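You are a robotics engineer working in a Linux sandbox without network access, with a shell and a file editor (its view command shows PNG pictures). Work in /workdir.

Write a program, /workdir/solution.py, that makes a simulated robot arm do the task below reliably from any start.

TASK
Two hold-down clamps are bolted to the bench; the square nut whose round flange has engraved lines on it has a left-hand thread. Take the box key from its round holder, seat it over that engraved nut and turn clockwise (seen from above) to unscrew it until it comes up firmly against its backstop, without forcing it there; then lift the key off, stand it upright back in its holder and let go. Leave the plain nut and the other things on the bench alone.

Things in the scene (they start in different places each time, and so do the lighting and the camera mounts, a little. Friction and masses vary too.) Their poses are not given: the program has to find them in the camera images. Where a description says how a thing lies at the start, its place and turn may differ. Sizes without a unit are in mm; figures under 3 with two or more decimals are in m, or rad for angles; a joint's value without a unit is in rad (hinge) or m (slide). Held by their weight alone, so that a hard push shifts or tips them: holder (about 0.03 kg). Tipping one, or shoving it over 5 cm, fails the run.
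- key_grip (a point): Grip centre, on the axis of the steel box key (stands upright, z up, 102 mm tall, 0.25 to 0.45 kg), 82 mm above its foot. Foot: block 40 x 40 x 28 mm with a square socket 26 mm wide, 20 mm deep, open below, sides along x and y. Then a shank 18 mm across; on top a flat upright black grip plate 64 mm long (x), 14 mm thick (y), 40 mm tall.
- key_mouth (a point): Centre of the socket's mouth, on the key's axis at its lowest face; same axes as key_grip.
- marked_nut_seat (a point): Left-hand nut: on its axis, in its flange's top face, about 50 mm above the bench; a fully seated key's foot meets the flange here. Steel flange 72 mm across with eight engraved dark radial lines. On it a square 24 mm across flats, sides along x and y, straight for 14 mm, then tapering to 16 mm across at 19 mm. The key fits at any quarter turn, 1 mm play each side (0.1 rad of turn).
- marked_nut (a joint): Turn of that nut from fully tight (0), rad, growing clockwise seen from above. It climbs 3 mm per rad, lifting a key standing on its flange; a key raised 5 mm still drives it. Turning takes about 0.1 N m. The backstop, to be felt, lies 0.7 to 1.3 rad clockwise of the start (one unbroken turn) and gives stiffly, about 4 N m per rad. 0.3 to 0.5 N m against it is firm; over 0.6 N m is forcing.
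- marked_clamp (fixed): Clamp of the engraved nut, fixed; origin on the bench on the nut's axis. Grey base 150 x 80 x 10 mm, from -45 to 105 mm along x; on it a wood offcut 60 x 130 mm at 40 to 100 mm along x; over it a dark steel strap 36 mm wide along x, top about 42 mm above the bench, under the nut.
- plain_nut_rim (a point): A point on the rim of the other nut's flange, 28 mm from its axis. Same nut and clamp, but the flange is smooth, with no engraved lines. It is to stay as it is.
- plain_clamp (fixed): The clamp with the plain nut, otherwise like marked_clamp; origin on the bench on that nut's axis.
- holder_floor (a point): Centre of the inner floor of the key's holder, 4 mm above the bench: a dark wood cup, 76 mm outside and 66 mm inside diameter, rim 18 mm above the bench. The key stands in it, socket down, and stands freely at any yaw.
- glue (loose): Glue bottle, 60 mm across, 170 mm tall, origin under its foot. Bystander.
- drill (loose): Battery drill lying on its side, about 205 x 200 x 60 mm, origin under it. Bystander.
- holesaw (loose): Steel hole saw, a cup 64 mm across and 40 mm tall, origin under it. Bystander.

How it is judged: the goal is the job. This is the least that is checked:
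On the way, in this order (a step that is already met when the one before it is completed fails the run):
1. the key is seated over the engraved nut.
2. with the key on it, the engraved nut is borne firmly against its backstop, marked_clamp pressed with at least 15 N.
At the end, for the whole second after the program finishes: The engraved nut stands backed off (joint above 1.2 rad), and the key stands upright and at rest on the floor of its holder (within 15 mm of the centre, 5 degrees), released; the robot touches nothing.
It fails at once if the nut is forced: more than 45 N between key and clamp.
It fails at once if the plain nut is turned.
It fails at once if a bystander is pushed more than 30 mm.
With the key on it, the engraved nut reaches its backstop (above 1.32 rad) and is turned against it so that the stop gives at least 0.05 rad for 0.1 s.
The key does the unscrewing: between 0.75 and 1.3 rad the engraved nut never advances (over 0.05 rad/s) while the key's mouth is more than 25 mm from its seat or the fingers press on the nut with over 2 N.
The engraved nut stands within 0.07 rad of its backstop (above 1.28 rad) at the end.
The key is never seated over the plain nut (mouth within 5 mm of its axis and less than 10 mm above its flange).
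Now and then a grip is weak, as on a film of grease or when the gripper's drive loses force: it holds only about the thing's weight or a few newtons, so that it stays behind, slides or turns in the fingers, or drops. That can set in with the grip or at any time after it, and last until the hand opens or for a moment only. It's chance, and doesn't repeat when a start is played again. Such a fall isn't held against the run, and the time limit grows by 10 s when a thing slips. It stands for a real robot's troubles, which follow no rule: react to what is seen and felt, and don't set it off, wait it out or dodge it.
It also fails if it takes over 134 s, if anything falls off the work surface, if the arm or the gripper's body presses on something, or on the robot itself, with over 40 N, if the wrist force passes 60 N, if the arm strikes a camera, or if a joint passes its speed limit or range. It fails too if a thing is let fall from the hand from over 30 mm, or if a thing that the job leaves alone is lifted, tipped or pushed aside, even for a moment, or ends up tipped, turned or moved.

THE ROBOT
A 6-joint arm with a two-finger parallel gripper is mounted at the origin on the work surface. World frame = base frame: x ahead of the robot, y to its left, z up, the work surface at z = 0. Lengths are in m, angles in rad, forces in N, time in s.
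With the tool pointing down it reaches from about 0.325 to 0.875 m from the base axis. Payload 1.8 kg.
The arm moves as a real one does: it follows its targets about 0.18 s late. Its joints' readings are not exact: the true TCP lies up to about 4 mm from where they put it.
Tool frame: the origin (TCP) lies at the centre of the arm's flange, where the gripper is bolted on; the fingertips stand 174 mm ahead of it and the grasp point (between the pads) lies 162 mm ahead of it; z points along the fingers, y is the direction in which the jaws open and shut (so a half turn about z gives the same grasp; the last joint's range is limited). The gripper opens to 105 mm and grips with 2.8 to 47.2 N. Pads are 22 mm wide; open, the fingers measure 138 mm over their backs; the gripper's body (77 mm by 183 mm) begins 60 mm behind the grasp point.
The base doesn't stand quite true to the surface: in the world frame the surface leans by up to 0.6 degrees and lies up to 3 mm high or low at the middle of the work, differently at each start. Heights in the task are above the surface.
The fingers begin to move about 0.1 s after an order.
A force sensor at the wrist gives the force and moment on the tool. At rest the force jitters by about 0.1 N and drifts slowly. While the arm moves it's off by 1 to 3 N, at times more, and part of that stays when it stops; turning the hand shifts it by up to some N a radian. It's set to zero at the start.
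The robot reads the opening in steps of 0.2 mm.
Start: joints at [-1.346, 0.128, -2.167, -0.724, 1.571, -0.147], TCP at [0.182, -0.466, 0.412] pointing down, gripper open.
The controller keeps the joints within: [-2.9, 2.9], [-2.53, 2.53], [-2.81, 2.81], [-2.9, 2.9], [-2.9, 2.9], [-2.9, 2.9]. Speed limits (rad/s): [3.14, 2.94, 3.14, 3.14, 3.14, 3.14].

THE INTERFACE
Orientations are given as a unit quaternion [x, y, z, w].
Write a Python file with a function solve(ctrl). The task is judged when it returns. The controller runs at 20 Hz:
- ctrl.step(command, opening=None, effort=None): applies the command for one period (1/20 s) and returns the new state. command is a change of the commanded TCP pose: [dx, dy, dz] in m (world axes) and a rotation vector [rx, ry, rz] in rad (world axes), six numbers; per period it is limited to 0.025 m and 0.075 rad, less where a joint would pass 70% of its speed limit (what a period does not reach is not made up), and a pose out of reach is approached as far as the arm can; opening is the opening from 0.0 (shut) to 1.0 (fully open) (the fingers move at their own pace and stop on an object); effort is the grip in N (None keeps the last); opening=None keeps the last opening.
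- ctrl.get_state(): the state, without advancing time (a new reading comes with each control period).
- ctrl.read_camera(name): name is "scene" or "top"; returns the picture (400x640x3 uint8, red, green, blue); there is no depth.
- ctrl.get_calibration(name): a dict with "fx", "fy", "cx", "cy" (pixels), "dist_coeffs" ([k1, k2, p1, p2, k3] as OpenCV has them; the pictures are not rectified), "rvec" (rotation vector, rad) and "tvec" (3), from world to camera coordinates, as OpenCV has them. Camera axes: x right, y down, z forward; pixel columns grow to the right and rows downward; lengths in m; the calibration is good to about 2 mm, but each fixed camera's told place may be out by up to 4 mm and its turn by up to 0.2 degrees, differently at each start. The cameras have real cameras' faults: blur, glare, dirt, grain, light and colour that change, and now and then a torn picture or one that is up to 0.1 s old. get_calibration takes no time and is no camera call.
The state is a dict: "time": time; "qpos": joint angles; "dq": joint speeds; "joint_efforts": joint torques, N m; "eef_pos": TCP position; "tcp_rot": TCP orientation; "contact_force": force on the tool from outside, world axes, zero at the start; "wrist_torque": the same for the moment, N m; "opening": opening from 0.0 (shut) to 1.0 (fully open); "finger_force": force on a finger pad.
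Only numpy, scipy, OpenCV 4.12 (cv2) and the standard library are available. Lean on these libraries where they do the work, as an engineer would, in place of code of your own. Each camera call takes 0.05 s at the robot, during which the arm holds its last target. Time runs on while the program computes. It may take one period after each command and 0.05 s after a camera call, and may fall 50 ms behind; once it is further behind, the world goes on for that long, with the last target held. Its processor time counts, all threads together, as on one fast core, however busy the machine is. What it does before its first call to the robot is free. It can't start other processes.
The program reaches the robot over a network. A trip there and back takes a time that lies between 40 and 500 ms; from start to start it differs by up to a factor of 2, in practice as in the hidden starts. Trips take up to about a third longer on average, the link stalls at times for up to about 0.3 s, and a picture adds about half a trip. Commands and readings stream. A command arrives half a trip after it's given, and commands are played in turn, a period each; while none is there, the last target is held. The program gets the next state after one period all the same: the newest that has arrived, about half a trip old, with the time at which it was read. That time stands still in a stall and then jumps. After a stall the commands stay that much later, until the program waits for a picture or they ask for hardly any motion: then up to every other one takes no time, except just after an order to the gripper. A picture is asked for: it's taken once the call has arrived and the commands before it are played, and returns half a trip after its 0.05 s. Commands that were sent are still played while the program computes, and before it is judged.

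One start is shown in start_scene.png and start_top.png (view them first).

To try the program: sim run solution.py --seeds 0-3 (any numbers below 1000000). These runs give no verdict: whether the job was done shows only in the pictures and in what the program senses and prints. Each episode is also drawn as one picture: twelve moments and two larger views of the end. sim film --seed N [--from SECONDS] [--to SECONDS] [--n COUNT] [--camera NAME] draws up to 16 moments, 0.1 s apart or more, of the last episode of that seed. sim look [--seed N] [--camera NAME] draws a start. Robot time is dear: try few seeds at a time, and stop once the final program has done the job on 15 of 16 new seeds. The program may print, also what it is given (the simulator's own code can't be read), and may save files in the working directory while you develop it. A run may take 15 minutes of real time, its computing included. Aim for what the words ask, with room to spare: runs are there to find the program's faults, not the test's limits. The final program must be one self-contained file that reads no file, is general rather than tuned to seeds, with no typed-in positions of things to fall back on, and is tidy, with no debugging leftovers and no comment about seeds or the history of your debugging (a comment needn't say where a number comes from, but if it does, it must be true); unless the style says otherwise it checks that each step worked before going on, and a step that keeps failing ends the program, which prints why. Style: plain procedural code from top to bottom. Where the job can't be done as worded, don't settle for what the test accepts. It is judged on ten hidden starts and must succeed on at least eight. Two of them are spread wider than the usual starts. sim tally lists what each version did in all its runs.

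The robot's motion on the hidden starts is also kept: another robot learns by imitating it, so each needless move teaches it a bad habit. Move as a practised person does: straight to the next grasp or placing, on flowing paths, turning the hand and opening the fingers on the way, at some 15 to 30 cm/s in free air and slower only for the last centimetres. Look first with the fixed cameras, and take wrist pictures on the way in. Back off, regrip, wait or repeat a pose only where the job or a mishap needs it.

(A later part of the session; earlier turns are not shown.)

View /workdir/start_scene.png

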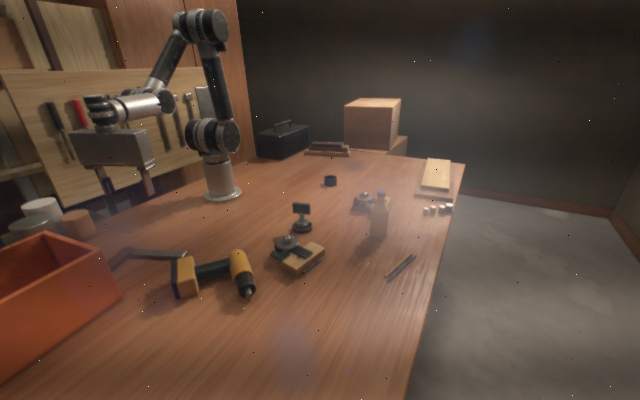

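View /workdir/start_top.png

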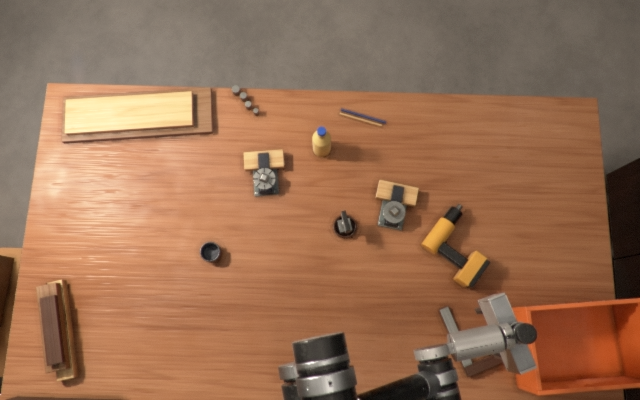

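```bash
cd /workdir; cat > full.py <<'E'
"""Back the engraved left-hand nut off to its backstop with the box key, then put the key away.

The fixed cameras find the key and the nut by fitting drawn models to the pictures. Their offset
from the arm is measured by touch when the key is taken; seat, backstop and holder floor are felt.
A weak grip is renewed where the key stands; a dropped key is found again and stood up if need be.
"""
from types import SimpleNamespace

import cv2
import numpy as np
from numpy.lib.stride_tricks import sliding_window_view
from numpy.linalg import norm
from scipy.spatial.transform import Rotation

MM = 0.001
PERIOD = 0.05

FLOOR_Z = 4 * MM            # heights above the bench
RIM_Z = 18 * MM
FLANGE_Z = 51 * MM
NUT_TOP_Z = 70 * MM
CARRY_Z = 92 * MM           # of the key's foot

KEY_GRIP = 82 * MM          # from the key's foot to its grip centre
KEY_SHANK = 45 * MM         # and to the middle of its shank
KEY_WEIGHT = 3.5            # N, until it has been weighed
PLATE = 14 * MM
LYING_TILT = 1.72           # of the axis of a key that has fallen over

HAND_LENGTH = 162 * MM      # from the TCP to the grasp point
FULL_WIDTH = 105 * MM
OPEN_WIDTH = 48 * MM
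GRIP_FORCE = 40.0
SIDE_STIFFNESS = 3.4 / MM   # N per m, at the foot of the held key

FREE_TURN = 0.74            # cannot force the backstop, even at its nearest
LONGEST_TURN = 1.7          # to the furthest backstop, with the key's play and the stop's give
CLIMB = 3 * MM              # of the nut, per rad
STOP_STIFFNESS = 3.2        # N m per rad, backstop and hand together
FIRM = 0.39                 # N m

# Rough colours, used only to search; the fine fit solves for each face's colour.
BENCH, WOOD, STEEL, GREY = (150, 98, 62), (205, 155, 90), (130, 122, 112), (72, 70, 64)
BLACK, DARK_WOOD = (48, 44, 40), (40, 25, 20)


class Failure(Exception):
    """The job cannot go on."""


class Slip(Exception):
    """The key is not held properly and has to be taken again."""


def limited(vector, length):
    return vector * min(1.0, length / (norm(vector) + 1e-12))


def nearest(angle, to, period):
    return angle + period * np.round((to - angle) / period)


def heading(yaw):
    return np.array([np.cos(yaw), np.sin(yaw)])


def azimuth(place):
    return np.arctan2(place[1], place[0])


def best(scored):
    return max(scored, key=lambda item: item[0])


# ---------------------------------------------------------------- models
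# A model is a list of convex faces (colour, corners) in drawing order. Sizes are typed in mm.
# A thing's pose is (x, y, yaw).

def rectangle(x0, x1, half_y, z):
    return np.array([[x0, -half_y, z], [x1, -half_y, z], [x1, half_y, z], [x0, half_y, z]]) * MM


def circle(radius, z):
    return np.c_[radius * heading(np.arange(32) * np.pi / 16).T, np.full(32, z)] * MM


def frustum(colour, low, high):
    sides = [np.array([low[i - 1], low[i], high[i], high[i - 1]]) for i in range(4)]
    return [(colour, face) for face in sides + [low[::-1], high]]


def box(colour, x0, x1, half_y, z0, z1):
    return frustum(colour, rectangle(x0, x1, half_y, z0), rectangle(x0, x1, half_y, z1))


def cylinder(colour, radius, z0, z1):
    return [(colour, np.vstack([circle(radius, z0), circle(radius, z1)])), (colour, circle(radius, z1))]


KEY = box(STEEL, -20, 20, 20, 0, 28) + cylinder(GREY, 9, 28, 62) + box(BLACK, -32, 32, 7, 62, 102)
HOLDER = cylinder(DARK_WOOD, 38, 0, 18) + [(DARK_WOOD, circle(33, 18))]
SAW = cylinder(BLACK, 32, 0, 40) + [(BLACK, circle(28, 40))]
CLAMP = (box(GREY, -45, 105, 40, 0, 10) + box(BLACK, -42, -26, 22, 10, 34) + box(WOOD, 40, 100, 65, 10, 34)
         + box(BLACK, -40, 88, 18, 34, 42) + cylinder(STEEL, 36, 46, 50))
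SQUARE = box(GREY, -12, 12, 12, 50, 64) + frustum(STEEL, rectangle(-12, 12, 12, 64), rectangle(-8, 8, 8, 69))


def placed(faces, pose, z=0.0, tilt=0.0):
    matrix = Rotation.from_euler("ZX", [pose[2], tilt]).as_matrix()
    return [(colour, points @ matrix.T + [pose[0], pose[1], z]) for colour, points in faces]


def clamp_model(pose):
    return placed(CLAMP + cylinder(STEEL, 13, 50, 68), pose)


def holder_model(place):
    return placed(HOLDER, np.r_[place[:2], 0])


def key_in_holder_model(pose):
    """The key's pose may be followed by the holder's offset from it."""
    return holder_model(pose[:2] + (pose[3:] if len(pose) > 3 else 0)) + placed(KEY, pose, FLOOR_Z)


# ---------------------------------------------------------------- matching models to pictures

def features(image):
    """Warmth of colour and brightness, as logarithms so that the lighting only offsets them."""
    log = np.log(image.astype(np.float32) + 15)
    return np.dstack([1.5 * (log[..., 0] - log[..., 2]), log[..., 1]])


def look(ctrl, name, count=1):
    """A camera's calibration together with its picture."""
    cam = dict(ctrl.get_calibration(name))
    cam["R"] = Rotation.from_rotvec(cam["rvec"]).as_matrix()
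    cam["image"] = np.mean([ctrl.read_camera(name) for _ in range(count)], axis=0, dtype=np.float32)
    cam["features"] = features(cam["image"])
    root = np.sqrt(cam["image"] + 20)
    cam["tones"] = root - 0.6 * root.mean(2, keepdims=True)     # shadows change brightness more than hue
    return cam


def project(cam, points):
    local = np.atleast_2d(points) @ cam["R"].T + cam["tvec"]
    xy = local[:, :2] / local[:, 2:]
    r2 = np.square(xy).sum(1, keepdims=True)
    k1, k2 = cam["dist_coeffs"][:2]
    return xy * (1 + k1 * r2 + k2 * r2 ** 2) * [cam["fx"], cam["fy"]] + [cam["cx"], cam["cy"]]


def back_project(cam, pixel, z):
    """Roughly (without the lens distortion) where a pixel's ray meets a height."""
    ray = cam["R"].T @ [(pixel[0] - cam["cx"]) / cam["fx"], (pixel[1] - cam["cy"]) / cam["fy"], 1]
    eye = -cam["R"].T @ cam["tvec"]
    return (eye + ray * (z - eye[2]) / ray[2])[:2]


def shifted(cam, pose, shift):
    """The pose moved over the bench so that its image moves by so many pixels."""
    pixel = project(cam, np.r_[pose[:2], 30 * MM])[0]
    return np.r_[back_project(cam, pixel + shift, 30 * MM), pose[2:]]


def sample(image, pixels):
    return cv2.remap(image, np.float32(pixels)[None], None, cv2.INTER_CUBIC, borderMode=cv2.BORDER_REPLICATE)[0]


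def window(cam, faces, margin):
    """Corners of the part of the picture in which the faces lie."""
    pixels = project(cam, np.vstack([points for _, points in faces]))
    size = np.array(cam["image"].shape[1::-1])
    low = np.clip(pixels.min(0) - margin, 0, size - 2).astype(int)
    return low, np.clip(pixels.max(0) + margin + 2, low + 2, size).astype(int)


def crop(image, low, high):
    return image[low[1]:high[1], low[0]:high[0]]


def coverage(cam, faces, low, high, fine):
    """Share of each pixel that the background (layer 0) and each face take up."""
    width, height = high - low
    labels = np.zeros((height * fine, width * fine), np.uint8)
    pixels = (project(cam, np.vstack([points for _, points in faces])) - low + 0.5) * fine - 0.5
    ends = np.cumsum([len(points) for _, points in faces])
    for label, outline in enumerate(np.split(np.round(pixels * 16).astype(np.int32), ends[:-1]), 1):
        if len(outline) > 4 or cv2.contourArea(outline, oriented=True) < 0:     # faces the camera
            cv2.fillConvexPoly(labels, cv2.convexHull(outline), label, shift=4)
    layers = len(faces) + 1
    cell = (np.arange(height * fine)[:, None] // fine * width + np.arange(width * fine) // fine) * layers
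    counts = np.bincount((cell + labels).ravel(), minlength=height * width * layers)
    return cv2.GaussianBlur(np.float32(counts.reshape(height, width, layers)) / fine ** 2, (3, 3), 0.6)


def match(cam, model, pose, radius):
    """Peaks (score, pose) of the correlation with the roughly coloured model, within radius pixels."""
    faces = model(pose)
    low, high = window(cam, faces, 4)
    start, end = window(cam, faces, 4 + radius)
    drawn = coverage(cam, faces, low, high, 2) @ np.float32([BENCH] + [colour for colour, _ in faces])
    scores = cv2.matchTemplate(crop(cam["features"], start, end), features(drawn), cv2.TM_CCOEFF_NORMED)
    peaks = np.argwhere((scores == cv2.dilate(scores, np.ones((15, 15)))) & (scores >= min(0.3, scores.max())))
    return [(scores[row, column], shifted(cam, pose, start - low + (column, row))) for row, column in peaks]


def search(cam, model, yaws, count, taken=()):
    """Rough poses of the best separate matches within the arm's reach, away from the places taken."""
    middle = back_project(cam, (cam["cx"], cam["cy"]), 0.0)
    peaks = [peak for yaw in yaws[::2] for peak in match(cam, model, np.r_[middle, yaw], 180)]
    places = []
    for _, pose in sorted(peaks, key=lambda item: -item[0]):
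        if len(places) == count:
            break
        if 0.3 < norm(pose[:2]) < 0.9 and all(norm(pose[:2] - other[:2]) > 0.06 for other in [*places, *taken]):
            places.append(pose[:2])
    return [best(peak for yaw in yaws for peak in match(cam, model, np.r_[place, yaw], 6))[1] for place in places]


def misfit(cam, faces, low, high, radius=0):
    """What is left of the picture when each face has the colour that suits it best.

    The axes are pixel, shift down, shift right and colour, for shifts of up to radius pixels.
    """
    shares = coverage(cam, faces, low, high, 3 if radius else 6)
    v, u = np.mgrid[-1:1:shares.shape[0] * 1j, -1:1:shares.shape[1] * 1j]
    basis = np.dstack([shares, shares[..., 0] * u, shares[..., 0] * v]).reshape(u.size, -1)
    inverse = np.linalg.solve(basis.T @ basis + 1e-3 * np.eye(basis.shape[1]), basis.T)
    patch = cv2.getRectSubPix(cam["tones"], (high - low + 2 * radius).tolist(), ((low + high - 1) / 2).tolist())
    seen = sliding_window_view(patch, u.shape, axis=(0, 1)).reshape(-1, u.size).T
    left = seen - np.float32(basis) @ (np.float32(inverse) @ seen)
    return left.reshape(u.size, 2 * radius + 1, 2 * radius + 1, 3)


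def cost(cam, faces, corners, radius=0):
    """Logarithm of the least squared misfit over the shifts, and that shift."""
    squares = np.square(misfit(cam, faces, *corners, radius)).sum(0).sum(2)
    row, column = np.unravel_index(squares.argmin(), squares.shape)
    return np.log(squares.min() + 1e-6), np.array([column, row]) - radius


def fit(cam, model, pose):
    """Robust Gauss-Newton fit of a model's pose, probed in steps larger than the drawing's grain."""
    steps = np.array([0.8 * MM, 0.8 * MM, 0.025, 0.8 * MM, 0.8 * MM])[:len(pose)]
    corners = window(cam, model(pose), 3)

    def residual(trial):
        left = misfit(cam, model(trial), *corners)[:, 0, 0]
        return (left / (1 + np.square(left).sum(1, keepdims=True) / 0.3) ** 0.25).ravel()

    for _ in range(8):
        jacobian = np.array([residual(pose + probe) - residual(pose - probe) for probe in np.diag(steps)]).T / 2
        change = np.clip(np.linalg.lstsq(jacobian, -residual(pose), rcond=None)[0], -4, 4)
        pose = pose + change * steps
        if np.abs(change).max() < 0.15:
            break
    return pose


# ---------------------------------------------------------------- finding things

def engraving(top, pose):
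    """Strength of an eightfold pattern on a flange, and the direction of one dark line."""
    radius, angle = np.reshape(np.meshgrid(np.arange(22, 32, 1.5) * MM, np.arange(96) * np.pi / 48), (2, -1))
    ring = np.c_[(radius * heading(angle)).T + pose[:2], np.full(angle.size, FLANGE_Z)]
    grey = sample(top["image"], project(top, ring)).mean(1)
    wave = -np.mean(grey * np.exp(8j * angle))
    return abs(wave) / (grey.std() + 0.03 * grey.mean()), np.angle(wave) / 8


def find_nut(top, clamps):
    """Pose of the engraved nut's square, or None."""
    for rough in clamps:
        clamp = fit(top, clamp_model, rough)
        strength, line = engraving(top, clamp)
        print("DBG engr %.2f" % strength)
        if strength > 0.24:
            corners = window(top, placed(SQUARE, clamp), 2)
            squares = [np.r_[clamp[:2], line + way * np.pi / 8] for way in (1, -1)]    # flats face between lines
            return min(squares, key=lambda pose: cost(top, placed(CLAMP, clamp) + placed(SQUARE, pose), corners)[0])
    return None


def rate_as_key(cams, place):
    """How much better the key in its holder explains a place than the hole saw; its pose in each picture."""
    trials = [np.r_[place[:2], yaw] for yaw in np.arange(12) * np.pi / 12]
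    gains, poses = 0.0, []
    for cam in cams:
        corners = window(cam, placed(cylinder(BLACK, 38, 0, 106), place), 2)
        costs, shifts = zip(*[cost(cam, key_in_holder_model(trial), corners, 4) for trial in trials])
        gains += cost(cam, placed(SAW, place), corners, 4)[0] - np.array(costs)
        poses.append([shifted(cam, trial, shift) for trial, shift in zip(trials, shifts)])
    print("DBG key %.2f" % gains.max())
    return gains.max(), np.array(poses)[:, gains.argmax()]


def find_key_in_holder(top, side, places):
    """The key's pose, the holder's place and how far off the side camera sees them, or None."""
    gain, poses = best([(0.0, None)] + [rate_as_key([top, side], place) for place in places])
    if gain < 0.6:
        return None
    pose = fit(top, key_in_holder_model, np.r_[poses[0], 0, 0])
    key, offset = pose[:3], limited(pose[3:], 4.5 * MM)
    from_side = fit(side, lambda trial: key_in_holder_model(np.r_[trial, offset]), poses[1])
    print("DBG pose", pose, (from_side - key)[:2] * 1e3)
    return key, key[:2] + offset, limited((from_side - key)[:2], 20 * MM)


def without_key(cam, key, holder):
    """Features of the picture with the key painted out of its holder."""
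    image, mask = np.uint8(cam["image"]), np.zeros(cam["image"].shape[:2], np.uint8)
    corners = window(cam, key_in_holder_model(key), 4)
    on_key = coverage(cam, placed(KEY, key, FLOOR_Z), *corners, 2)[..., 0] < 0.999
    on_holder = coverage(cam, holder_model(holder), *corners, 2)[..., 0] < 0.5
    crop(mask, *corners)[:] = on_key | on_holder
    bare = cv2.inpaint(image, cv2.dilate(mask, None), 3, cv2.INPAINT_TELEA)
    crop(bare, *corners)[on_holder] = np.median(crop(image, *corners)[on_holder & ~on_key], axis=0)
    return features(bare)


def survey(ctrl):
    """What is known about the job. Places are as the top camera sees them; the arm adds job.bias."""
    for count in (1, 3, 5):
        top, side = look(ctrl, "top", count), look(ctrl, "scene", count)
        clamps = search(top, clamp_model, np.arange(32) * np.pi / 16, 3)
        nut = find_nut(top, clamps)
        places = search(top, key_in_holder_model, np.arange(8) * np.pi / 8, 2 + count, taken=clamps[:2])
        found = find_key_in_holder(top, side, places)
        if nut is not None and found is not None:
            key, holder, disagreement = found
            side["tvec"] = side["tvec"] + side["R"][:, :2] @ disagreement
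            views = {name: {"tvec": cam["tvec"], "bare": without_key(cam, key, holder)}
                     for name, cam in (("top", top), ("scene", side))}
            return SimpleNamespace(nut=nut, holder=holder, key=key, key_z=FLOOR_Z, bias=0.4 * disagreement,
                                   views=views, lost=False, seated=False, turned=0.0, firm=False)
    raise Failure("the engraved nut or the key cannot be found in the pictures")


def look_for_change(ctrl, job, name):
    """A new picture, with how much (0 to 1) each pixel differs from the bench without the key."""
    cam = look(ctrl, name) | job.views[name]
    difference = cv2.GaussianBlur(cam["features"] - cam["bare"], (3, 3), 0.6)
    lighting = (cv2.medianBlur(np.uint8(np.clip(difference[..., [0, 1, 1]] * 100 + 128, 0, 255)), 41) - 128.0) / 100
    cam["change"] = np.float32(np.clip(norm(difference - lighting[..., :2], axis=2) / 0.4, 0, 1))
    return cam


def outline_scores(cam, faces, place, offsets):
    """How well the faces' outline is filled with change when they are moved by each offset from the place."""
    low, high = window(cam, faces, 1)
    start, end = window(cam, faces, 25)
    outline = 1 - coverage(cam, faces, low, high, 3)[..., 0]
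    scores = cv2.matchTemplate(crop(cam["change"], start, end) - 0.4, outline, cv2.TM_CCORR)
    shifts = project(cam, np.c_[place + offsets, np.zeros(len(offsets))]) - project(cam, np.r_[place, 0])
    return sample(scores, low - start + shifts)


def find_lost_key(top, side, job):
    """Pose, foot height and tilt of the key after a fall."""
    middle = (job.holder + job.nut[:2]) / 2
    spots = middle + np.mgrid[-0.3:0.3:0.005, -0.35:0.35:0.005].reshape(2, -1).T
    spots = np.c_[spots, np.full(len(spots), 20 * MM)][norm(spots, axis=1) > 0.3]
    spot = spots[np.prod([sample(cv2.blur(cam["change"] ** 2, (21, 21)), project(cam, spots))
                          for cam in (top, side)], axis=0).argmax(), :2]
    offsets = np.mgrid[-45:46:1.5, -45:46:1.5].reshape(2, -1).T * MM
    trials = []
    for yaw in np.arange(36) * np.pi / 18:
        cases = [(spot - 55 * MM * heading(yaw - np.pi / 2), 45 * MM, 24 * MM, LYING_TILT)]
        if yaw < np.pi:
            cases += [(spot, 45 * MM, 0.0, 0.0), (job.holder, 15 * MM, FLOOR_Z, 0.0),
                      (job.nut[:2], 3 * MM, FLANGE_Z, 0.0), (job.nut[:2], 12 * MM, NUT_TOP_Z, 0.0)]
        for place, reach, z, tilt in cases:
            near = offsets[norm(offsets, axis=1) <= reach]
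            faces = placed(KEY, np.r_[place, yaw], z, tilt)
            scores = sum(outline_scores(cam, faces, place, near) for cam in (top, side))
            trials.append((scores.max(), np.r_[place + near[scores.argmax()], yaw], z, tilt))
    score, pose, z, tilt = best(trials)
    print("DBG lost", score, pose, z, tilt, {round(c, 3): round(max(t[0] for t in trials if t[2] == c)) for c in {t[2] for t in trials}})
    if score < 40:
        raise Failure("the key cannot be found again")
    if z >= FLANGE_Z:
        return pose, z, tilt
    beside = holder_model(job.holder) if norm(spot - job.holder) < 0.09 else []
    return fit(top, lambda trial: beside + placed(KEY, trial, z, tilt), pose), z, tilt


def clear_place(top, hand_side):
    """Where to stand the key near the base, with the barest bench on the hand's side of it (0 is outward)."""
    warmth = top["bare"][..., 0]
    clutter = cv2.morphologyEx(cv2.blur(warmth, (5, 5)), cv2.MORPH_BLACKHAT, np.ones((45, 45))) ** 2
    along, across = np.mgrid[-70:230:5, -110:111:5].reshape(2, -1, 1) * MM

    def crowding(place):
        yaw = azimuth(place) + hand_side
        area = place + along * heading(yaw) + across * heading(yaw + np.pi / 2)
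        return sample(clutter, project(top, np.c_[area, np.zeros(len(area))])) @ np.exp(-along[:, 0] / 0.1)

    return min((0.345 * heading(angle) for angle in np.arange(-0.6, 0.61, 0.05)), key=crowding)


# ---------------------------------------------------------------- motion
# The hand's pose is (x, y, z) of the grasp point, its yaw, and its pitch about the jaw axis.

def raised(pose, height):
    return pose + [0, 0, height, 0, 0]


def at_height(pose, foot_z):
    return np.r_[pose[:2], foot_z + KEY_GRIP, pose[3:]]


def hand_pose(arm, place, foot_z, yaw):
    """Pose of the hand that puts the held key's foot at a place."""
    return np.r_[place[:2] - arm.key_offset * heading(yaw), foot_z + KEY_GRIP, yaw, 0]


def key_axis(arm, pose):
    return pose[:2] + arm.key_offset * heading(pose[3])


def tcp(pose):
    rotation = Rotation.from_euler("ZYX", [pose[3], pose[4], np.pi])
    return pose[:3] - rotation.apply([0, 0, HAND_LENGTH]), rotation


def measured(state):
    rotation = Rotation.from_quat(state["tcp_rot"])
    return np.r_[state["eef_pos"] + rotation.apply([0, 0, HAND_LENGTH]), rotation.as_euler("ZYX")[:2]]


def wrench(readings):
    return np.mean([reading.wrench for reading in readings], axis=0)


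def step(arm, pose):
    """Command a pose for one period, log the reading and watch the grip."""
    (p0, r0), (p1, r1) = tcp(arm.pose), tcp(pose)
    state = arm.ctrl.step(np.r_[p1 - p0, (r1 * r0.inv()).as_rotvec()],
                          opening=arm.width / FULL_WIDTH, effort=GRIP_FORCE)
    reading = SimpleNamespace(time=state["time"], commanded=pose, pose=measured(state),
                              width=state["opening"] * FULL_WIDTH, pinch=state["finger_force"],
                              wrench=np.r_[state["contact_force"], state["wrist_torque"]])
    arm.pose = pose
    arm.log.append(reading)
    arm.weak |= reading.pinch < 0.8 * GRIP_FORCE
    if arm.width == 0 and reading.width < PLATE - 4 * MM:
        raise Slip("the key is not between the fingers")
    return reading


def move(arm, *targets, speed=0.23):
    """Pass through the targets on minimum-jerk legs that overlap, so that the corners are rounded."""
    start = arm.pose
    legs = np.diff([start, *targets], axis=0)
    angles = norm(legs[:, 3:], axis=1)
    tilted = max(abs(pose[4]) for pose in [start, *targets]) > 0.1
    lengths = norm(legs[:, :3], axis=1) + tilted * HAND_LENGTH * angles
    times = np.max([lengths / speed, 2.6 * np.sqrt(lengths), 0.15 + 1.35 * angles], axis=0)
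    begins = np.r_[0, np.cumsum(times[:-1] - 0.6 * np.minimum(times[:-1], times[1:]))]
    for clock in np.arange(PERIOD, begins[-1] + times[-1] + PERIOD, PERIOD):
        u = np.clip((clock - begins) / times, 0, 1)
        step(arm, start + (u ** 3 * (10 - 15 * u + 6 * u ** 2)) @ legs)


def hold(arm, seconds, until=lambda reading: False):
    """Keep the pose for a time, or until a reading meets the condition; tell whether one did."""
    return any(until(step(arm, arm.pose)) for _ in range(round(seconds / PERIOD)))


def feedback_delay(arm):
    """How long the readings lagged the commands over the last move."""
    commanded = np.array([reading.commanded[:3] for reading in arm.log[-55:]])
    reached = np.array([reading.pose[:3] for reading in arm.log[-25:]])
    return PERIOD * min(range(7, 30), key=lambda n: np.abs(commanded[-25 - n:-n] - reached).sum())


def carry(arm, target, *first):
    """Take the key to the target over an arch that clears the nuts."""
    move(arm, *first, at_height(arm.pose, CARRY_Z), at_height(target, CARRY_Z), target)
    arm.delay = feedback_delay(arm)


def eased_axis(arm, load):
    """The key's commanded axis, moved a little towards where nothing pushes its foot sideways."""
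    axis = key_axis(arm, arm.pose)
    push = np.array([-load[4], load[3]]) / (HAND_LENGTH + KEY_GRIP)     # less noisy than the force
    if norm(push) < 1.0 + 0.5 * max(load[2], 0):                        # may be mere friction
        return axis
    centre = key_axis(arm, arm.log[-1].pose) + push / SIDE_STIFFNESS + limited(push, MM)
    return axis + limited(0.25 * (centre - axis), 0.6 * MM)


def bearing_point(arm, load):
    """Where, from the key's axis, its foot is being pushed up."""
    moment = np.array([-load[4], load[3]]) - (HAND_LENGTH + KEY_GRIP) * load[:2]
    return moment / max(load[2], 1.0) - arm.key_offset * heading(arm.pose[3])


def lower(arm, edge_z, floor_z):
    """Lower the key past an edge until it bears on something. Return its foot's height and the load."""
    blocked = 0.0
    while arm.pose[2] - KEY_GRIP > floor_z - 25 * MM:
        commanded, reached = arm.pose[2] - KEY_GRIP, arm.log[-1].pose[2] - KEY_GRIP
        load = wrench(arm.log[-2:]) - arm.free
        if reached > edge_z and norm(load[:3]) < 3:
            arm.free = arm.free + 0.15 * load
        limit = 2.5 + 0.4 * norm(load[:2]) if reached < floor_z + 8 * MM else 12
        if load[2] > limit or blocked > 1.5:
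            return reached, load
        # Readings are late: the speed and the lead over them bound how hard the key can land.
        travel = np.interp(commanded - floor_z, [-MM, 2 * MM], [2.4 * MM, 5.2 * MM]) * PERIOD / arm.delay
        travel = np.clip(commanded - min(reached, edge_z) + 7 * MM, 0, travel)
        blocked = blocked + PERIOD if travel < 0.05 * MM else 0.0
        arrived = norm((arm.log[-1].pose - arm.pose)[:3]) < 12 * MM
        axis = eased_axis(arm, load) if arrived else key_axis(arm, arm.pose)
        step(arm, hand_pose(arm, axis, commanded - travel, arm.pose[3]))
    raise Slip("the key does not bear on anything")


def touch_down(arm):
    """Lower the tilted hand slowly until it, or the key in it, meets something. Return the height then."""
    hold(arm, 1.0)
    free = wrench(arm.log[-4:])
    for _ in range(150):
        reading = step(arm, raised(arm.pose, -4 * MM * PERIOD))
        if wrench(arm.log[-2:])[2] - free[2] > 3:
            return reading.pose[2]
    raise Failure("the bench was not felt")


# ---------------------------------------------------------------- the job

def close_fingers(arm, thickness):
    """Close gently on the key; return the readings taken meanwhile."""
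    start = len(arm.log)
    for width in np.arange(arm.width - 6 * MM, thickness - 3 * MM, -1.3 * MM):
        arm.width = width
        step(arm, arm.pose)
    arm.width = 0
    if not hold(arm, 1.5, lambda now: now.pinch > 0.9 * GRIP_FORCE and now.width < thickness + 2 * MM):
        raise Slip("the fingers have no firm hold on the key")
    arm.weak = False
    return arm.log[start:]


def grasp(arm, job):
    """Take the standing key by its plate. The pad that touches first shows the cameras' error across it."""
    yaw = job.key[2] if job.seated else nearest(job.key[2], azimuth(job.key), np.pi)
    arm.width, arm.key_offset = OPEN_WIDTH, 0.0
    target = hand_pose(arm, job.key[:2] + job.bias, job.key_z, yaw)
    if norm((target - arm.pose)[:2]) > 5 * MM:
        move(arm, raised(target, 60 * MM), target)
    else:
        move(arm, target)
    readings = close_fingers(arm, PLATE)
    first = next(i for i in range(18, len(readings)) if readings[i].pinch > 0.1)
    arm.empty = wrench(readings[first - 9:first - 1])
    arm.free = arm.empty - [0, 0, KEY_WEIGHT, 0, 0, 0]
    nudges = [reading for reading in readings[first:] if reading.pinch < 3]
    if nudges and not job.seated:
        way = np.sign((wrench(nudges) - arm.empty)[3:5] @ heading(yaw))
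        job.bias = job.bias + way * (readings[first].width - PLATE) / 2 * heading(yaw + np.pi / 2)
        print("DBG shift %.1f" % (way * (readings[first].width - PLATE) * 500))
    job.key = np.r_[target[:2] - job.bias, yaw]


def lift_to_nut(arm, job):
    """Lift the key, feel its weight and carry it over the nut, square with it."""
    clear = raised(arm.pose, 24 * MM)
    move(arm, clear, speed=0.04)
    start = len(arm.log)
    hold(arm, 0.4)
    if arm.weak:
        lower(arm, CARRY_Z, job.key_z)
        raise Slip("the grip went weak on lifting")
    yaw = nearest(job.nut[2], max(clear[3], azimuth(job.nut) - 0.45), np.pi / 2)    # the wrist needs room to turn
    carry(arm, hand_pose(arm, job.nut[:2] + job.bias, NUT_TOP_Z + 7 * MM, yaw))

    # The moment of the key's weight, felt while it hung still, shows the cameras' error along the plate.
    arm.free = wrench(sorted(arm.log[start:], key=lambda reading: norm((reading.pose - clear)[:3]))[:8])
    weight = arm.free - arm.empty
    offset = weight[3:5] @ heading(clear[3] + np.pi / 2) / max(-weight[2], 2.4)
    arm.key_offset = np.clip(0.85 * offset, -10 * MM, 10 * MM)
    job.bias = job.bias + arm.key_offset * heading(clear[3])
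    print("DBG weight %.1f off %.1f" % (weight[2], offset * 1e3), job.bias * 1e3, arm.delay)


def seat(arm, job):
    """Lower the key onto the flange, edging towards the square if it lands on top of that."""
    place, yaw = job.nut[:2] + job.bias, arm.pose[3]
    move(arm, hand_pose(arm, place, NUT_TOP_Z + 3 * MM, yaw))
    for _ in range(4):
        foot_z, load = lower(arm, NUT_TOP_Z, FLANGE_Z)
        print("DBG seat", arm.log[-1].time, "%.1f" % (foot_z * 1e3), load, (key_axis(arm, arm.pose) - place) * 1e3, bearing_point(arm, load) * 1e3)
        job.seated = foot_z < FLANGE_Z + 8 * MM
        if job.seated:
            job.key, job.key_z = np.r_[key_axis(arm, arm.pose) - job.bias, yaw], foot_z
        if arm.weak:
            raise Slip("the grip went weak over the nut")
        if job.seated:
            return
        place = key_axis(arm, arm.pose) + limited(bearing_point(arm, load), 4 * MM)
        move(arm, at_height(arm.pose, foot_z + 5 * MM), hand_pose(arm, place, foot_z + 5 * MM, yaw))
        hold(arm, 1.5, lambda now: now.pose[2] - KEY_GRIP > foot_z + 2 * MM)
    print("The key will not go over the nut: putting it back to start afresh.")


def unscrew(arm, job):
    """Turn clockwise, briskly while the backstop cannot be near and then by feel, up to a firm torque."""
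    foot_z = job.key_z + 4.5 * MM       # room for the nut to climb
    move(arm, at_height(arm.pose, foot_z))
    rate, firm_since, deadline = 0.0, None, arm.log[-1].time + 30
    while not job.firm:
        reading = arm.log[-1]
        load = wrench(arm.log[-2:]) - arm.free
        if arm.weak:
            raise Slip("the grip went weak while turning")
        if job.turned > LONGEST_TURN or reading.time > deadline:
            print("No backstop was felt.")
            break
        # Readings are late: never command more turn beyond them than the backstop could take.
        torque = reading.wrench[5] - arm.free[5]
        lead = nearest(reading.pose[3] - arm.pose[3], 0, 2 * np.pi)
        room = (FIRM - max(torque, 0.06)) / STOP_STIFFNESS + 0.01 - lead
        creep = np.clip(room / PERIOD, 0, 0.085 / arm.delay)
        brisk = min(0.7, np.sqrt(3.0 * max(FREE_TURN - job.turned, 0)))
        rate = min(max(creep, brisk), rate + 1.5 * PERIOD)
        axis, yaw = eased_axis(arm, load), arm.pose[3] - rate * PERIOD
        job.turned += rate * PERIOD
        job.key, job.key_z = np.r_[axis - job.bias, yaw + 0.1], job.key_z + CLIMB * rate * PERIOD
        foot_z += rate * PERIOD * (2 * CLIMB if load[2] > 8 else CLIMB / 3)
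        step(arm, hand_pose(arm, axis, foot_z, yaw))
        firm_since = (firm_since or reading.time) if torque > FIRM - 0.04 else None
        job.firm = firm_since is not None and reading.time - firm_since > 0.1
    print("DBG firm", reading.time, "%.2f %.3f" % (job.turned, torque), (key_axis(arm, arm.pose) - job.nut[:2] - job.bias) * 1e3)
    move(arm, hand_pose(arm, key_axis(arm, arm.pose), foot_z, arm.pose[3] + 0.15))     # into the socket's play
    if arm.weak:
        raise Slip("the grip went weak at the backstop")


def stow(arm, job):
    """Lift the key clear, stand it in the holder and let go. Tell whether it is felt and seen to stand there."""
    place = job.holder + job.bias
    yaw = np.clip(arm.pose[3], azimuth(place) - 0.7, azimuth(place) + 0.7)      # the hand's body lies crosswise
    carry(arm, hand_pose(arm, place, RIM_Z + 3 * MM, yaw), raised(arm.pose, 12 * MM))
    for tries_left in (2, 1, 0):
        foot_z, load = lower(arm, RIM_Z, FLOOR_Z)
        print("DBG stow", arm.log[-1].time, "%.1f" % (foot_z * 1e3), load, arm.delay, bearing_point(arm, load) * 1e3)
        on_floor = foot_z < FLOOR_Z + 8 * MM
        if on_floor or arm.weak or not tries_left:
            break
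        place = place - limited(bearing_point(arm, load), 4 * MM)       # away from the rim
        move(arm, at_height(arm.pose, foot_z + 5 * MM), hand_pose(arm, place, foot_z + 5 * MM, yaw))
        hold(arm, 1.5, lambda now: now.pose[2] - KEY_GRIP > foot_z + 2 * MM)
    arm.width = OPEN_WIDTH
    move(arm, at_height(arm.pose, foot_z))
    if not hold(arm, 1.5, lambda now: now.width > PLATE + 2 * MM):
        raise Failure("the fingers do not open")
    move(arm, raised(arm.pose, 70 * MM))
    side = look_for_change(arm.ctrl, job, "scene")
    near = np.mgrid[-6:7:2, -6:7:2].reshape(2, -1).T * MM
    scores = outline_scores(side, placed(KEY, np.r_[job.holder, yaw], FLOOR_Z), job.holder, near)
    print("DBG seen", scores.max())
    return on_floor and scores.max() > 0


def stand_up(arm, job, top):
    """Take the fallen key by its shank, swing it upright and stand it on a clear part of the bench."""
    towards_plate = job.key[2] - np.pi / 2
    shank = job.key[:2] + job.bias + KEY_SHANK * heading(towards_plate)
    yaw, way, last_turn = nearest(towards_plate + np.pi, azimuth(shank), 2 * np.pi), -1, 0.0
    if abs(yaw - azimuth(shank)) > 2.5:       # beyond the wrist's range: take it the other way round
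        yaw, way, last_turn = nearest(towards_plate, azimuth(shank), 2 * np.pi), 1, -1.95
    lean = 0.45
    over = np.r_[shank, 32 * MM, yaw, way * lean]
    move(arm, raised(over, 90 * MM), over)
    height = touch_down(arm)
    print("DBG touch", height)
    move(arm, np.r_[shank, height + 3 * MM, over[3:]])
    close_fingers(arm, 20 * MM)

    place = clear_place(top, last_turn + np.pi * (way > 0))
    upright = np.r_[place, KEY_SHANK + 15 * MM, azimuth(place) + last_turn, way * (lean - LYING_TILT)]
    move(arm, raised(over, 120 * MM), np.r_[place, 0.17, upright[3], 0], raised(upright, 90 * MM), upright)
    height = touch_down(arm)
    print("DBG touch", height, place)
    move(arm, np.r_[place, height, upright[3:]])
    arm.width = 85 * MM
    hold(arm, 0.5)
    back = np.r_[arm.pose[:3] - tcp(arm.pose)[1].apply([0, 0, 25 * MM]), upright[3:]]
    move(arm, back, raised(back, 120 * MM), np.r_[0.42 * heading(azimuth(place)), 0.2, upright[3], 0])


def find_again(arm, job, home):
    """Clear the cameras' view and find the key, standing it up if it lies. Tell whether it is in its holder."""
    for _ in range(3):
        arm.width = OPEN_WIDTH
        move(arm, np.r_[arm.pose[:2], max(arm.pose[2], 0.2), arm.pose[3:]], home)
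        top, side = look_for_change(arm.ctrl, job, "top"), look_for_change(arm.ctrl, job, "scene")
        job.key, job.key_z, tilt = find_lost_key(top, side, job)
        if tilt == 0:
            break
        stand_up(arm, job, top)
    else:
        raise Failure("the fallen key could not be stood up")
    job.lost, job.seated = False, job.key_z == FLANGE_Z
    job.key[2] = nearest(job.key[2], azimuth(job.key) + 0.5, np.pi)
    found = find_key_in_holder(top, side, [job.key]) if norm(job.key[:2] - job.holder) < 40 * MM else None
    if found is not None:
        job.key, job.holder, job.key_z = found[0], found[1], FLOOR_Z
    else:
        job.holder = fit(top, holder_model, best(match(top, holder_model, job.holder, 15))[1])
    print("DBG again", arm.log[-1].time, job.key, job.holder)
    return found is not None


def let_go(arm, job, since):
    """Open the hand after a slip, and judge whether the key can still be where it last stood."""
    arm.width = OPEN_WIDTH
    held = [now.pose for now in arm.log[since:] if now.pinch > 1 and abs(now.width - PLATE) < 3.5 * MM]
    job.lost |= not (held and norm(key_axis(arm, held[-1]) - job.key[:2] - job.bias) < 7 * MM
                     and held[-1][2] - KEY_GRIP < job.key_z + 40 * MM)
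    hold(arm, 1.5, lambda now: now.width > 2 * PLATE)


def do_job(arm):
    home = arm.pose
    job = survey(arm.ctrl)
    for _ in range(6):
        since = len(arm.log)
        try:
            if job.lost and find_again(arm, job, home) and job.firm:
                return
            grasp(arm, job)
            if not job.seated and not job.firm:
                lift_to_nut(arm, job)
                seat(arm, job)
            if job.seated and not job.firm:
                unscrew(arm, job)
            if stow(arm, job) and job.firm:
                return
            if job.seated and not job.firm:
                raise Failure("the nut did not come up against its backstop")
            job.lost = True
        except Slip as reason:
            print(f"Taking the key again: {reason}.")
            print("DBG at", arm.log[-1].time)
            let_go(arm, job, since)
    raise Failure("the key was taken six times without finishing the job")


def solve(ctrl):
    cv2.setNumThreads(1)
    np.set_printoptions(precision=3, suppress=True)  # DBG
    # empty and free are the wrist's readings with an empty hand and with the key hanging in it.
    arm = SimpleNamespace(ctrl=ctrl, pose=measured(ctrl.get_state()), width=FULL_WIDTH, log=[], delay=0.8,
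                          key_offset=0.0, weak=False, empty=None, free=None)
    try:
        do_job(arm)
        print("Done: the nut is at its backstop and the key stands in its holder.")
    except Failure as reason:
        print(f"Stopped: {reason}.")
E
cat > tp.py <<'E'
import pickle,sys,time,io,contextlib
exec(open('full.py').read());cv2.setNumThreads(1);np.set_printoptions(precision=3,suppress=True,linewidth=150)
class C:
    def __init__(s,sd,i=0): s.d=pickle.load(open(f'data/s{sd}.pkl','rb'));s.i=i
    def get_calibration(s,n): return s.d['cal'][n]
    def read_camera(s,n): return s.d[n][s.i]
def over(cam,faces,h=30,z=5,im=None):
    lo,hi=window(cam,faces,4);m=(lo+hi)//2;lo=m-h;hi=m+h
    im=cv2.resize(crop(cam['image'] if im is None else np.dstack([im*255]*3),lo,hi),None,fx=z,fy=z,interpolation=cv2.INTER_CUBIC).clip(0,255).astype('u1')
    for c,p in faces:
        o=np.round(((project(cam,p)-lo+.5)*z-.5)*16).astype('i4')
        if len(o)>4 or cv2.contourArea(o,True)<0: cv2.polylines(im,[cv2.convexHull(o)],True,(0,255,0),1,cv2.LINE_8,4)
    return im
R=[]
for sd in sys.argv[2:]:
    c=C(sd);t=time.process_time();o=io.StringIO()
    with contextlib.redirect_stdout(o): job=survey(c)
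    print(sd,o.getvalue().replace('\n',' ').replace('DBG ',''),'%.2f'%(time.process_time()-t))
    if sys.argv[1]=='lost':
        for c.i in (0,-1):
            top,side=look_for_change(c,job,'top'),look_for_change(c,job,'scene');p,z,t=find_lost_key(top,side,job);f=placed(KEY,p,z,t)
            print(p,clear_place(top,0),'seen',outline_scores(side,placed(KEY,job.key,FLOOR_Z),job.holder,np.mgrid[-6:7:2,-6:7:2].reshape(2,-1).T*MM).max(),(fit(top, holder_model, best(match(top, holder_model, job.holder, 15))[1])-job.holder)*1e3)
        R.append(np.vstack([over(top,f),over(top,f,im=top['change']),over(side,f),over(side,f,im=side['change'])]))
if R: cv2.imwrite('a.png',np.hstack(R)[...,::-1])
E
for s in 7 8 10 11 12; do cp data/s$s.pkl data/sd$s.pkl; done
export OPENBLAS_NUM_THREADS=1; python3 tp.py lost d7 d8 d10 d11 d12;  python3 tp.py no $(seq 0 12) $(seq 115 127) $(seq 145 158)
```

View /workdir/a.png

```text
d7 engr 0.41 key 2.80 key -0.64 key 0.52 pose [ 0.424 -0.141  0.82  -0.002 -0.001] [-3.284  4.126]  0.99
DBG lost 354.65378 [ 0.424 -0.142  0.873] 0.004 0.0 {0.0: 350, 0.07: -247, 0.051: -269, 0.024: 236, 0.004: 355}
[ 0.424 -0.141  0.824] [ 0.345 -0.017] seen 209.36026 [-0.627 -0.205]
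DBG lost 465.96274 [ 0.418 -0.143  0.873] 0.024 1.72 {0.0: 249, 0.07: -98, 0.051: -177, 0.024: 466, 0.004: 201}
[ 0.423 -0.145  0.855] [ 0.345 -0.017] seen 1.5197687 [-5.129  1.662]
d8 engr 0.01 engr 0.43 key 2.57 key -0.50 key 0.24 pose [ 0.446  0.027  2.741  0.002 -0.001] [ 7.659 -5.809]  0.93
DBG lost 290.28577 [0.447 0.025 2.793] 0.004 0.0 {0.0: 287, 0.07: -182, 0.051: -179, 0.024: 214, 0.004: 290}
[0.446 0.027 2.742] [0.33  0.102] seen 154.60088 [1.881 0.756]
DBG lost 437.905 [0.455 0.031 0.   ] 0.024 1.72 {0.0: 188, 0.07: -143, 0.051: -144, 0.024: 438, 0.004: 179}
[ 0.454  0.032 -0.044] [0.33  0.102] seen 45.57614 [  3.251 -65.172]
d10 engr 0.40 key 2.00 key -0.67 key 0.28 pose [ 0.461  0.07   2.554 -0.    -0.003] [-0.28  6.6 ]  0.92
DBG lost 259.23712 [0.461 0.071 2.618] 0.0 0.0 {0.0: 259, 0.07: -205, 0.051: -200, 0.024: 177, 0.004: 259}
[0.461 0.07  2.564] [0.311 0.15 ] seen 125.12905 [ 1.182 -0.558]
DBG lost 419.00015 [0.541 0.076 1.745] 0.024 1.72 {0.0: 195, 0.07: -185, 0.051: -180, 0.024: 419, 0.004: 27}
[0.539 0.077 1.816] [0.311 0.15 ] seen -21.44638 [-0.544 -3.195]
d11 engr 0.36 key -0.77 key 0.35 key 1.59 pose [ 0.552 -0.083  0.272  0.001  0.002] [ 8.196 -4.982]  1.00
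DBG lost 279.138 [ 0.551 -0.083  0.175] 0.004 0.0 {0.0: 273, 0.07: -181, 0.051: -174, 0.024: 125, 0.004: 279}
[ 0.552 -0.083  0.269] [0.345 0.   ] seen 234.46841 [1.595 0.618]
DBG lost 463.3365 [ 0.557 -0.017  1.047] 0.024 1.72 {0.0: 258, 0.07: -170, 0.051: -166, 0.024: 463, 0.004: 182}
[ 0.558 -0.017  1.055] [0.345 0.   ] seen 62.691547 [-12.126 -36.208]
d12 engr 0.43 key 2.68 key -0.68 key 0.52 pose [ 0.504 -0.067 -0.075  0.002  0.002] [ 5.091 -6.521]  0.96
DBG lost 341.4889 [ 0.504 -0.067  0.   ] 0.004 0.0 {0.0: 339, 0.07: 31, 0.051: -76, 0.024: 259, 0.004: 341}
[ 0.504 -0.067 -0.069] [0.341 0.052] seen 208.56288 [0.348 0.473]
DBG lost 527.7644 [ 0.433 -0.139  0.349] 0.024 1.72 {0.0: 270, 0.07: -147, 0.051: -165, 0.024: 528, 0.004: 89}
[ 0.434 -0.139  0.308] [0.341 0.052] seen -51.050545 [-1.214  8.266]
0 engr 0.04 engr 0.39 key 0.00 key 0.83 key 0.25 pose [ 0.484  0.128  0.604  0.003 -0.001] [-14.432  14.768]  1.08
1 engr 0.37 key 2.80 key -0.53 key 0.16 pose [ 0.524 -0.077  2.55  -0.001  0.   ] [  6.926 -12.192]  0.90
2 engr 0.43 key 2.94 key -0.62 key 0.14 pose [ 0.452  0.01   0.751 -0.001 -0.001] [-9.381  2.773]  0.95
3 engr 0.40 key -0.67 key 2.29 key 0.24 pose [ 0.464 -0.061  2.818 -0.001 -0.003] [ 2.821 -3.544]  0.87
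4 engr 0.03 engr 0.41 key 2.47 key -0.74 key 0.24 pose [ 0.562  0.038  0.724 -0.002 -0.002] [-5.558 11.621]  1.10
5 engr 0.40 key 1.97 key 0.11 key 0.22 pose [ 0.564 -0.027  2.979 -0.002 -0.004] [ 3.352 -4.993]  0.90
6 engr 0.42 key 2.24 key -0.73 key 0.29 pose [ 0.525  0.034  2.404 -0.003 -0.003] [-3.269  6.27 ]  0.90
7 engr 0.41 key 2.80 key -0.64 key 0.52 pose [ 0.424 -0.141  0.82  -0.002 -0.001] [-3.284  4.126]  0.96
8 engr 0.01 engr 0.43 key 2.57 key -0.50 key 0.24 pose [ 0.446  0.027  2.741  0.002 -0.001] [ 7.659 -5.809]  1.03
9 engr 0.04 engr 0.41 key 1.31 key -0.13 key 0.34 pose [ 0.489  0.071  2.852  0.001 -0.006] [-8.526  3.619]  1.16
10 engr 0.40 key 2.00 key -0.67 key 0.28 pose [ 0.461  0.07   2.554 -0.    -0.003] [-0.28  6.6 ]  0.92
11 engr 0.36 key -0.77 key 0.35 key 1.59 pose [ 0.552 -0.083  0.272  0.001  0.002] [ 8.196 -4.982]  0.92
12 engr 0.43 key 2.68 key -0.68 key 0.52 pose [ 0.504 -0.067 -0.075  0.002  0.002] [ 5.091 -6.521]  0.94
115 engr 0.38 key -0.66 key 3.21 key 0.35 pose [ 0.496 -0.111  0.19  -0.    -0.001] [ 4.729 -8.148]  0.83
116 engr 0.41 key 0.00 key 1.85 key 0.50 pose [ 0.513  0.026  0.755 -0.002  0.002] [ 3.48 -0.05]  1.00
117 engr 0.43 key -0.13 key 2.15 key 0.53 pose [ 0.57  -0.008  0.23  -0.003 -0.   ] [-1.381 -0.578]  0.89
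118 engr 0.38 key 0.09 key 1.92 key 0.33 pose [ 0.472  0.06   0.027  0.004 -0.001] [  4.855 -11.855]  0.98
119 engr 0.44 key 2.28 key -0.49 key 0.12 pose [ 0.514 -0.009  2.54   0.001  0.   ] [-0.904 -7.618]  0.93
120 engr 0.42 key 1.30 key -0.78 key 0.24 pose [ 0.439 -0.112  0.038  0.004  0.   ] [2.521 0.916]  0.93
121 engr 0.43 key -0.28 key 2.88 key 0.33 pose [ 0.418  0.102  0.347 -0.001 -0.002] [ 3.247 11.465]  0.93
122 engr 0.02 engr 0.43 key -0.26 key 2.17 key 0.53 pose [ 0.435 -0.017  2.77   0.001 -0.003] [ 8.14  -1.087]  1.06
123 engr 0.37 key 2.54 key -0.66 key 0.04 pose [ 0.431  0.079  0.678 -0.001 -0.002] [-10.2     6.611]  0.92
124 engr 0.05 engr 0.47 key 1.57 key -0.22 key 0.46 pose [0.544 0.096 0.25  0.001 0.001] [-10.306  10.537]  1.00
125 engr 0.43 key 1.57 key -0.13 key 0.22 pose [ 0.472 -0.094  2.782 -0.    -0.001] [11.228 -7.939]  0.89
126 engr 0.45 key 1.29 key 0.08 key 0.48 pose [ 0.508  0.06   2.496 -0.003 -0.   ] [-2.974 11.286]  0.81
127 engr 0.45 key -0.64 key 2.92 key 0.21 pose [ 0.476  0.038  0.128 -0.001 -0.001] [-4.307 -1.085]  0.83
145 engr 0.41 key 0.33 key 2.43 key 0.24 pose [ 0.428 -0.124  0.228  0.002  0.001] [ 8.638 -5.213]  0.89
146 engr 0.03 engr 0.40 key -0.37 key 1.66 key 0.30 pose [ 0.542  0.148  0.227 -0.001 -0.002] [-2.041 -0.997]  1.03
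147 engr 0.02 engr 0.45 key 1.41 key -0.36 key 0.45 pose [0.544 0.123 2.425 0.002 0.004] [ 3.814 -8.355]  0.94
148 engr 0.02 engr 0.43 key -0.59 key 1.08 key 0.45 pose [ 0.577  0.017  0.711 -0.001  0.002] [-3.271  2.512]  1.06
149 engr 0.02 engr 0.46 key -0.01 key 1.36 key 0.53 pose [ 0.518 -0.066  0.473 -0.002  0.005] [7.213 1.889]  1.02
150 engr 0.03 engr 0.39 key -0.01 key 1.23 key 0.32 pose [ 0.51   0.042  0.009 -0.002 -0.001] [11.32 -2.26]  1.10
151 engr 0.43 key 1.64 key -0.28 key 0.20 pose [ 0.557 -0.035  0.322  0.001 -0.001] [ 5.372 -4.209]  0.87
152 engr 0.06 engr 0.38 key -0.48 key 2.79 key 0.36 pose [ 0.437 -0.04   0.687 -0.004  0.003] [10.927 -2.513]  0.94
153 engr 0.04 engr 0.34 key 1.57 key -0.56 key 0.31 pose [ 0.447  0.136  2.94  -0.001  0.002] [-0.785 -2.576]  1.01
154 engr 0.02 engr 0.42 key 2.43 key -0.53 key 0.44 pose [0.434 0.006 0.392 0.002 0.006] [10.009 -5.616]  1.01
155 engr 0.44 key -0.59 key 1.58 key 0.43 pose [ 0.506 -0.127  0.769 -0.001  0.   ] [-5.022 -0.284]  0.83
156 engr 0.45 key -0.57 key 2.54 key 0.69 pose [ 0.434 -0.013  2.928 -0.002  0.002] [-4.34   1.427]  0.91
157 engr 0.40 key 1.94 key -0.52 key 0.19 pose [ 0.513 -0.01   0.577  0.001 -0.003] [-1.32   2.937]  0.96
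158 engr 0.43 key 2.61 key -0.36 key 0.27 pose [ 0.524 -0.062  2.694  0.003 -0.004] [-3.637  1.9  ]  0.94
```

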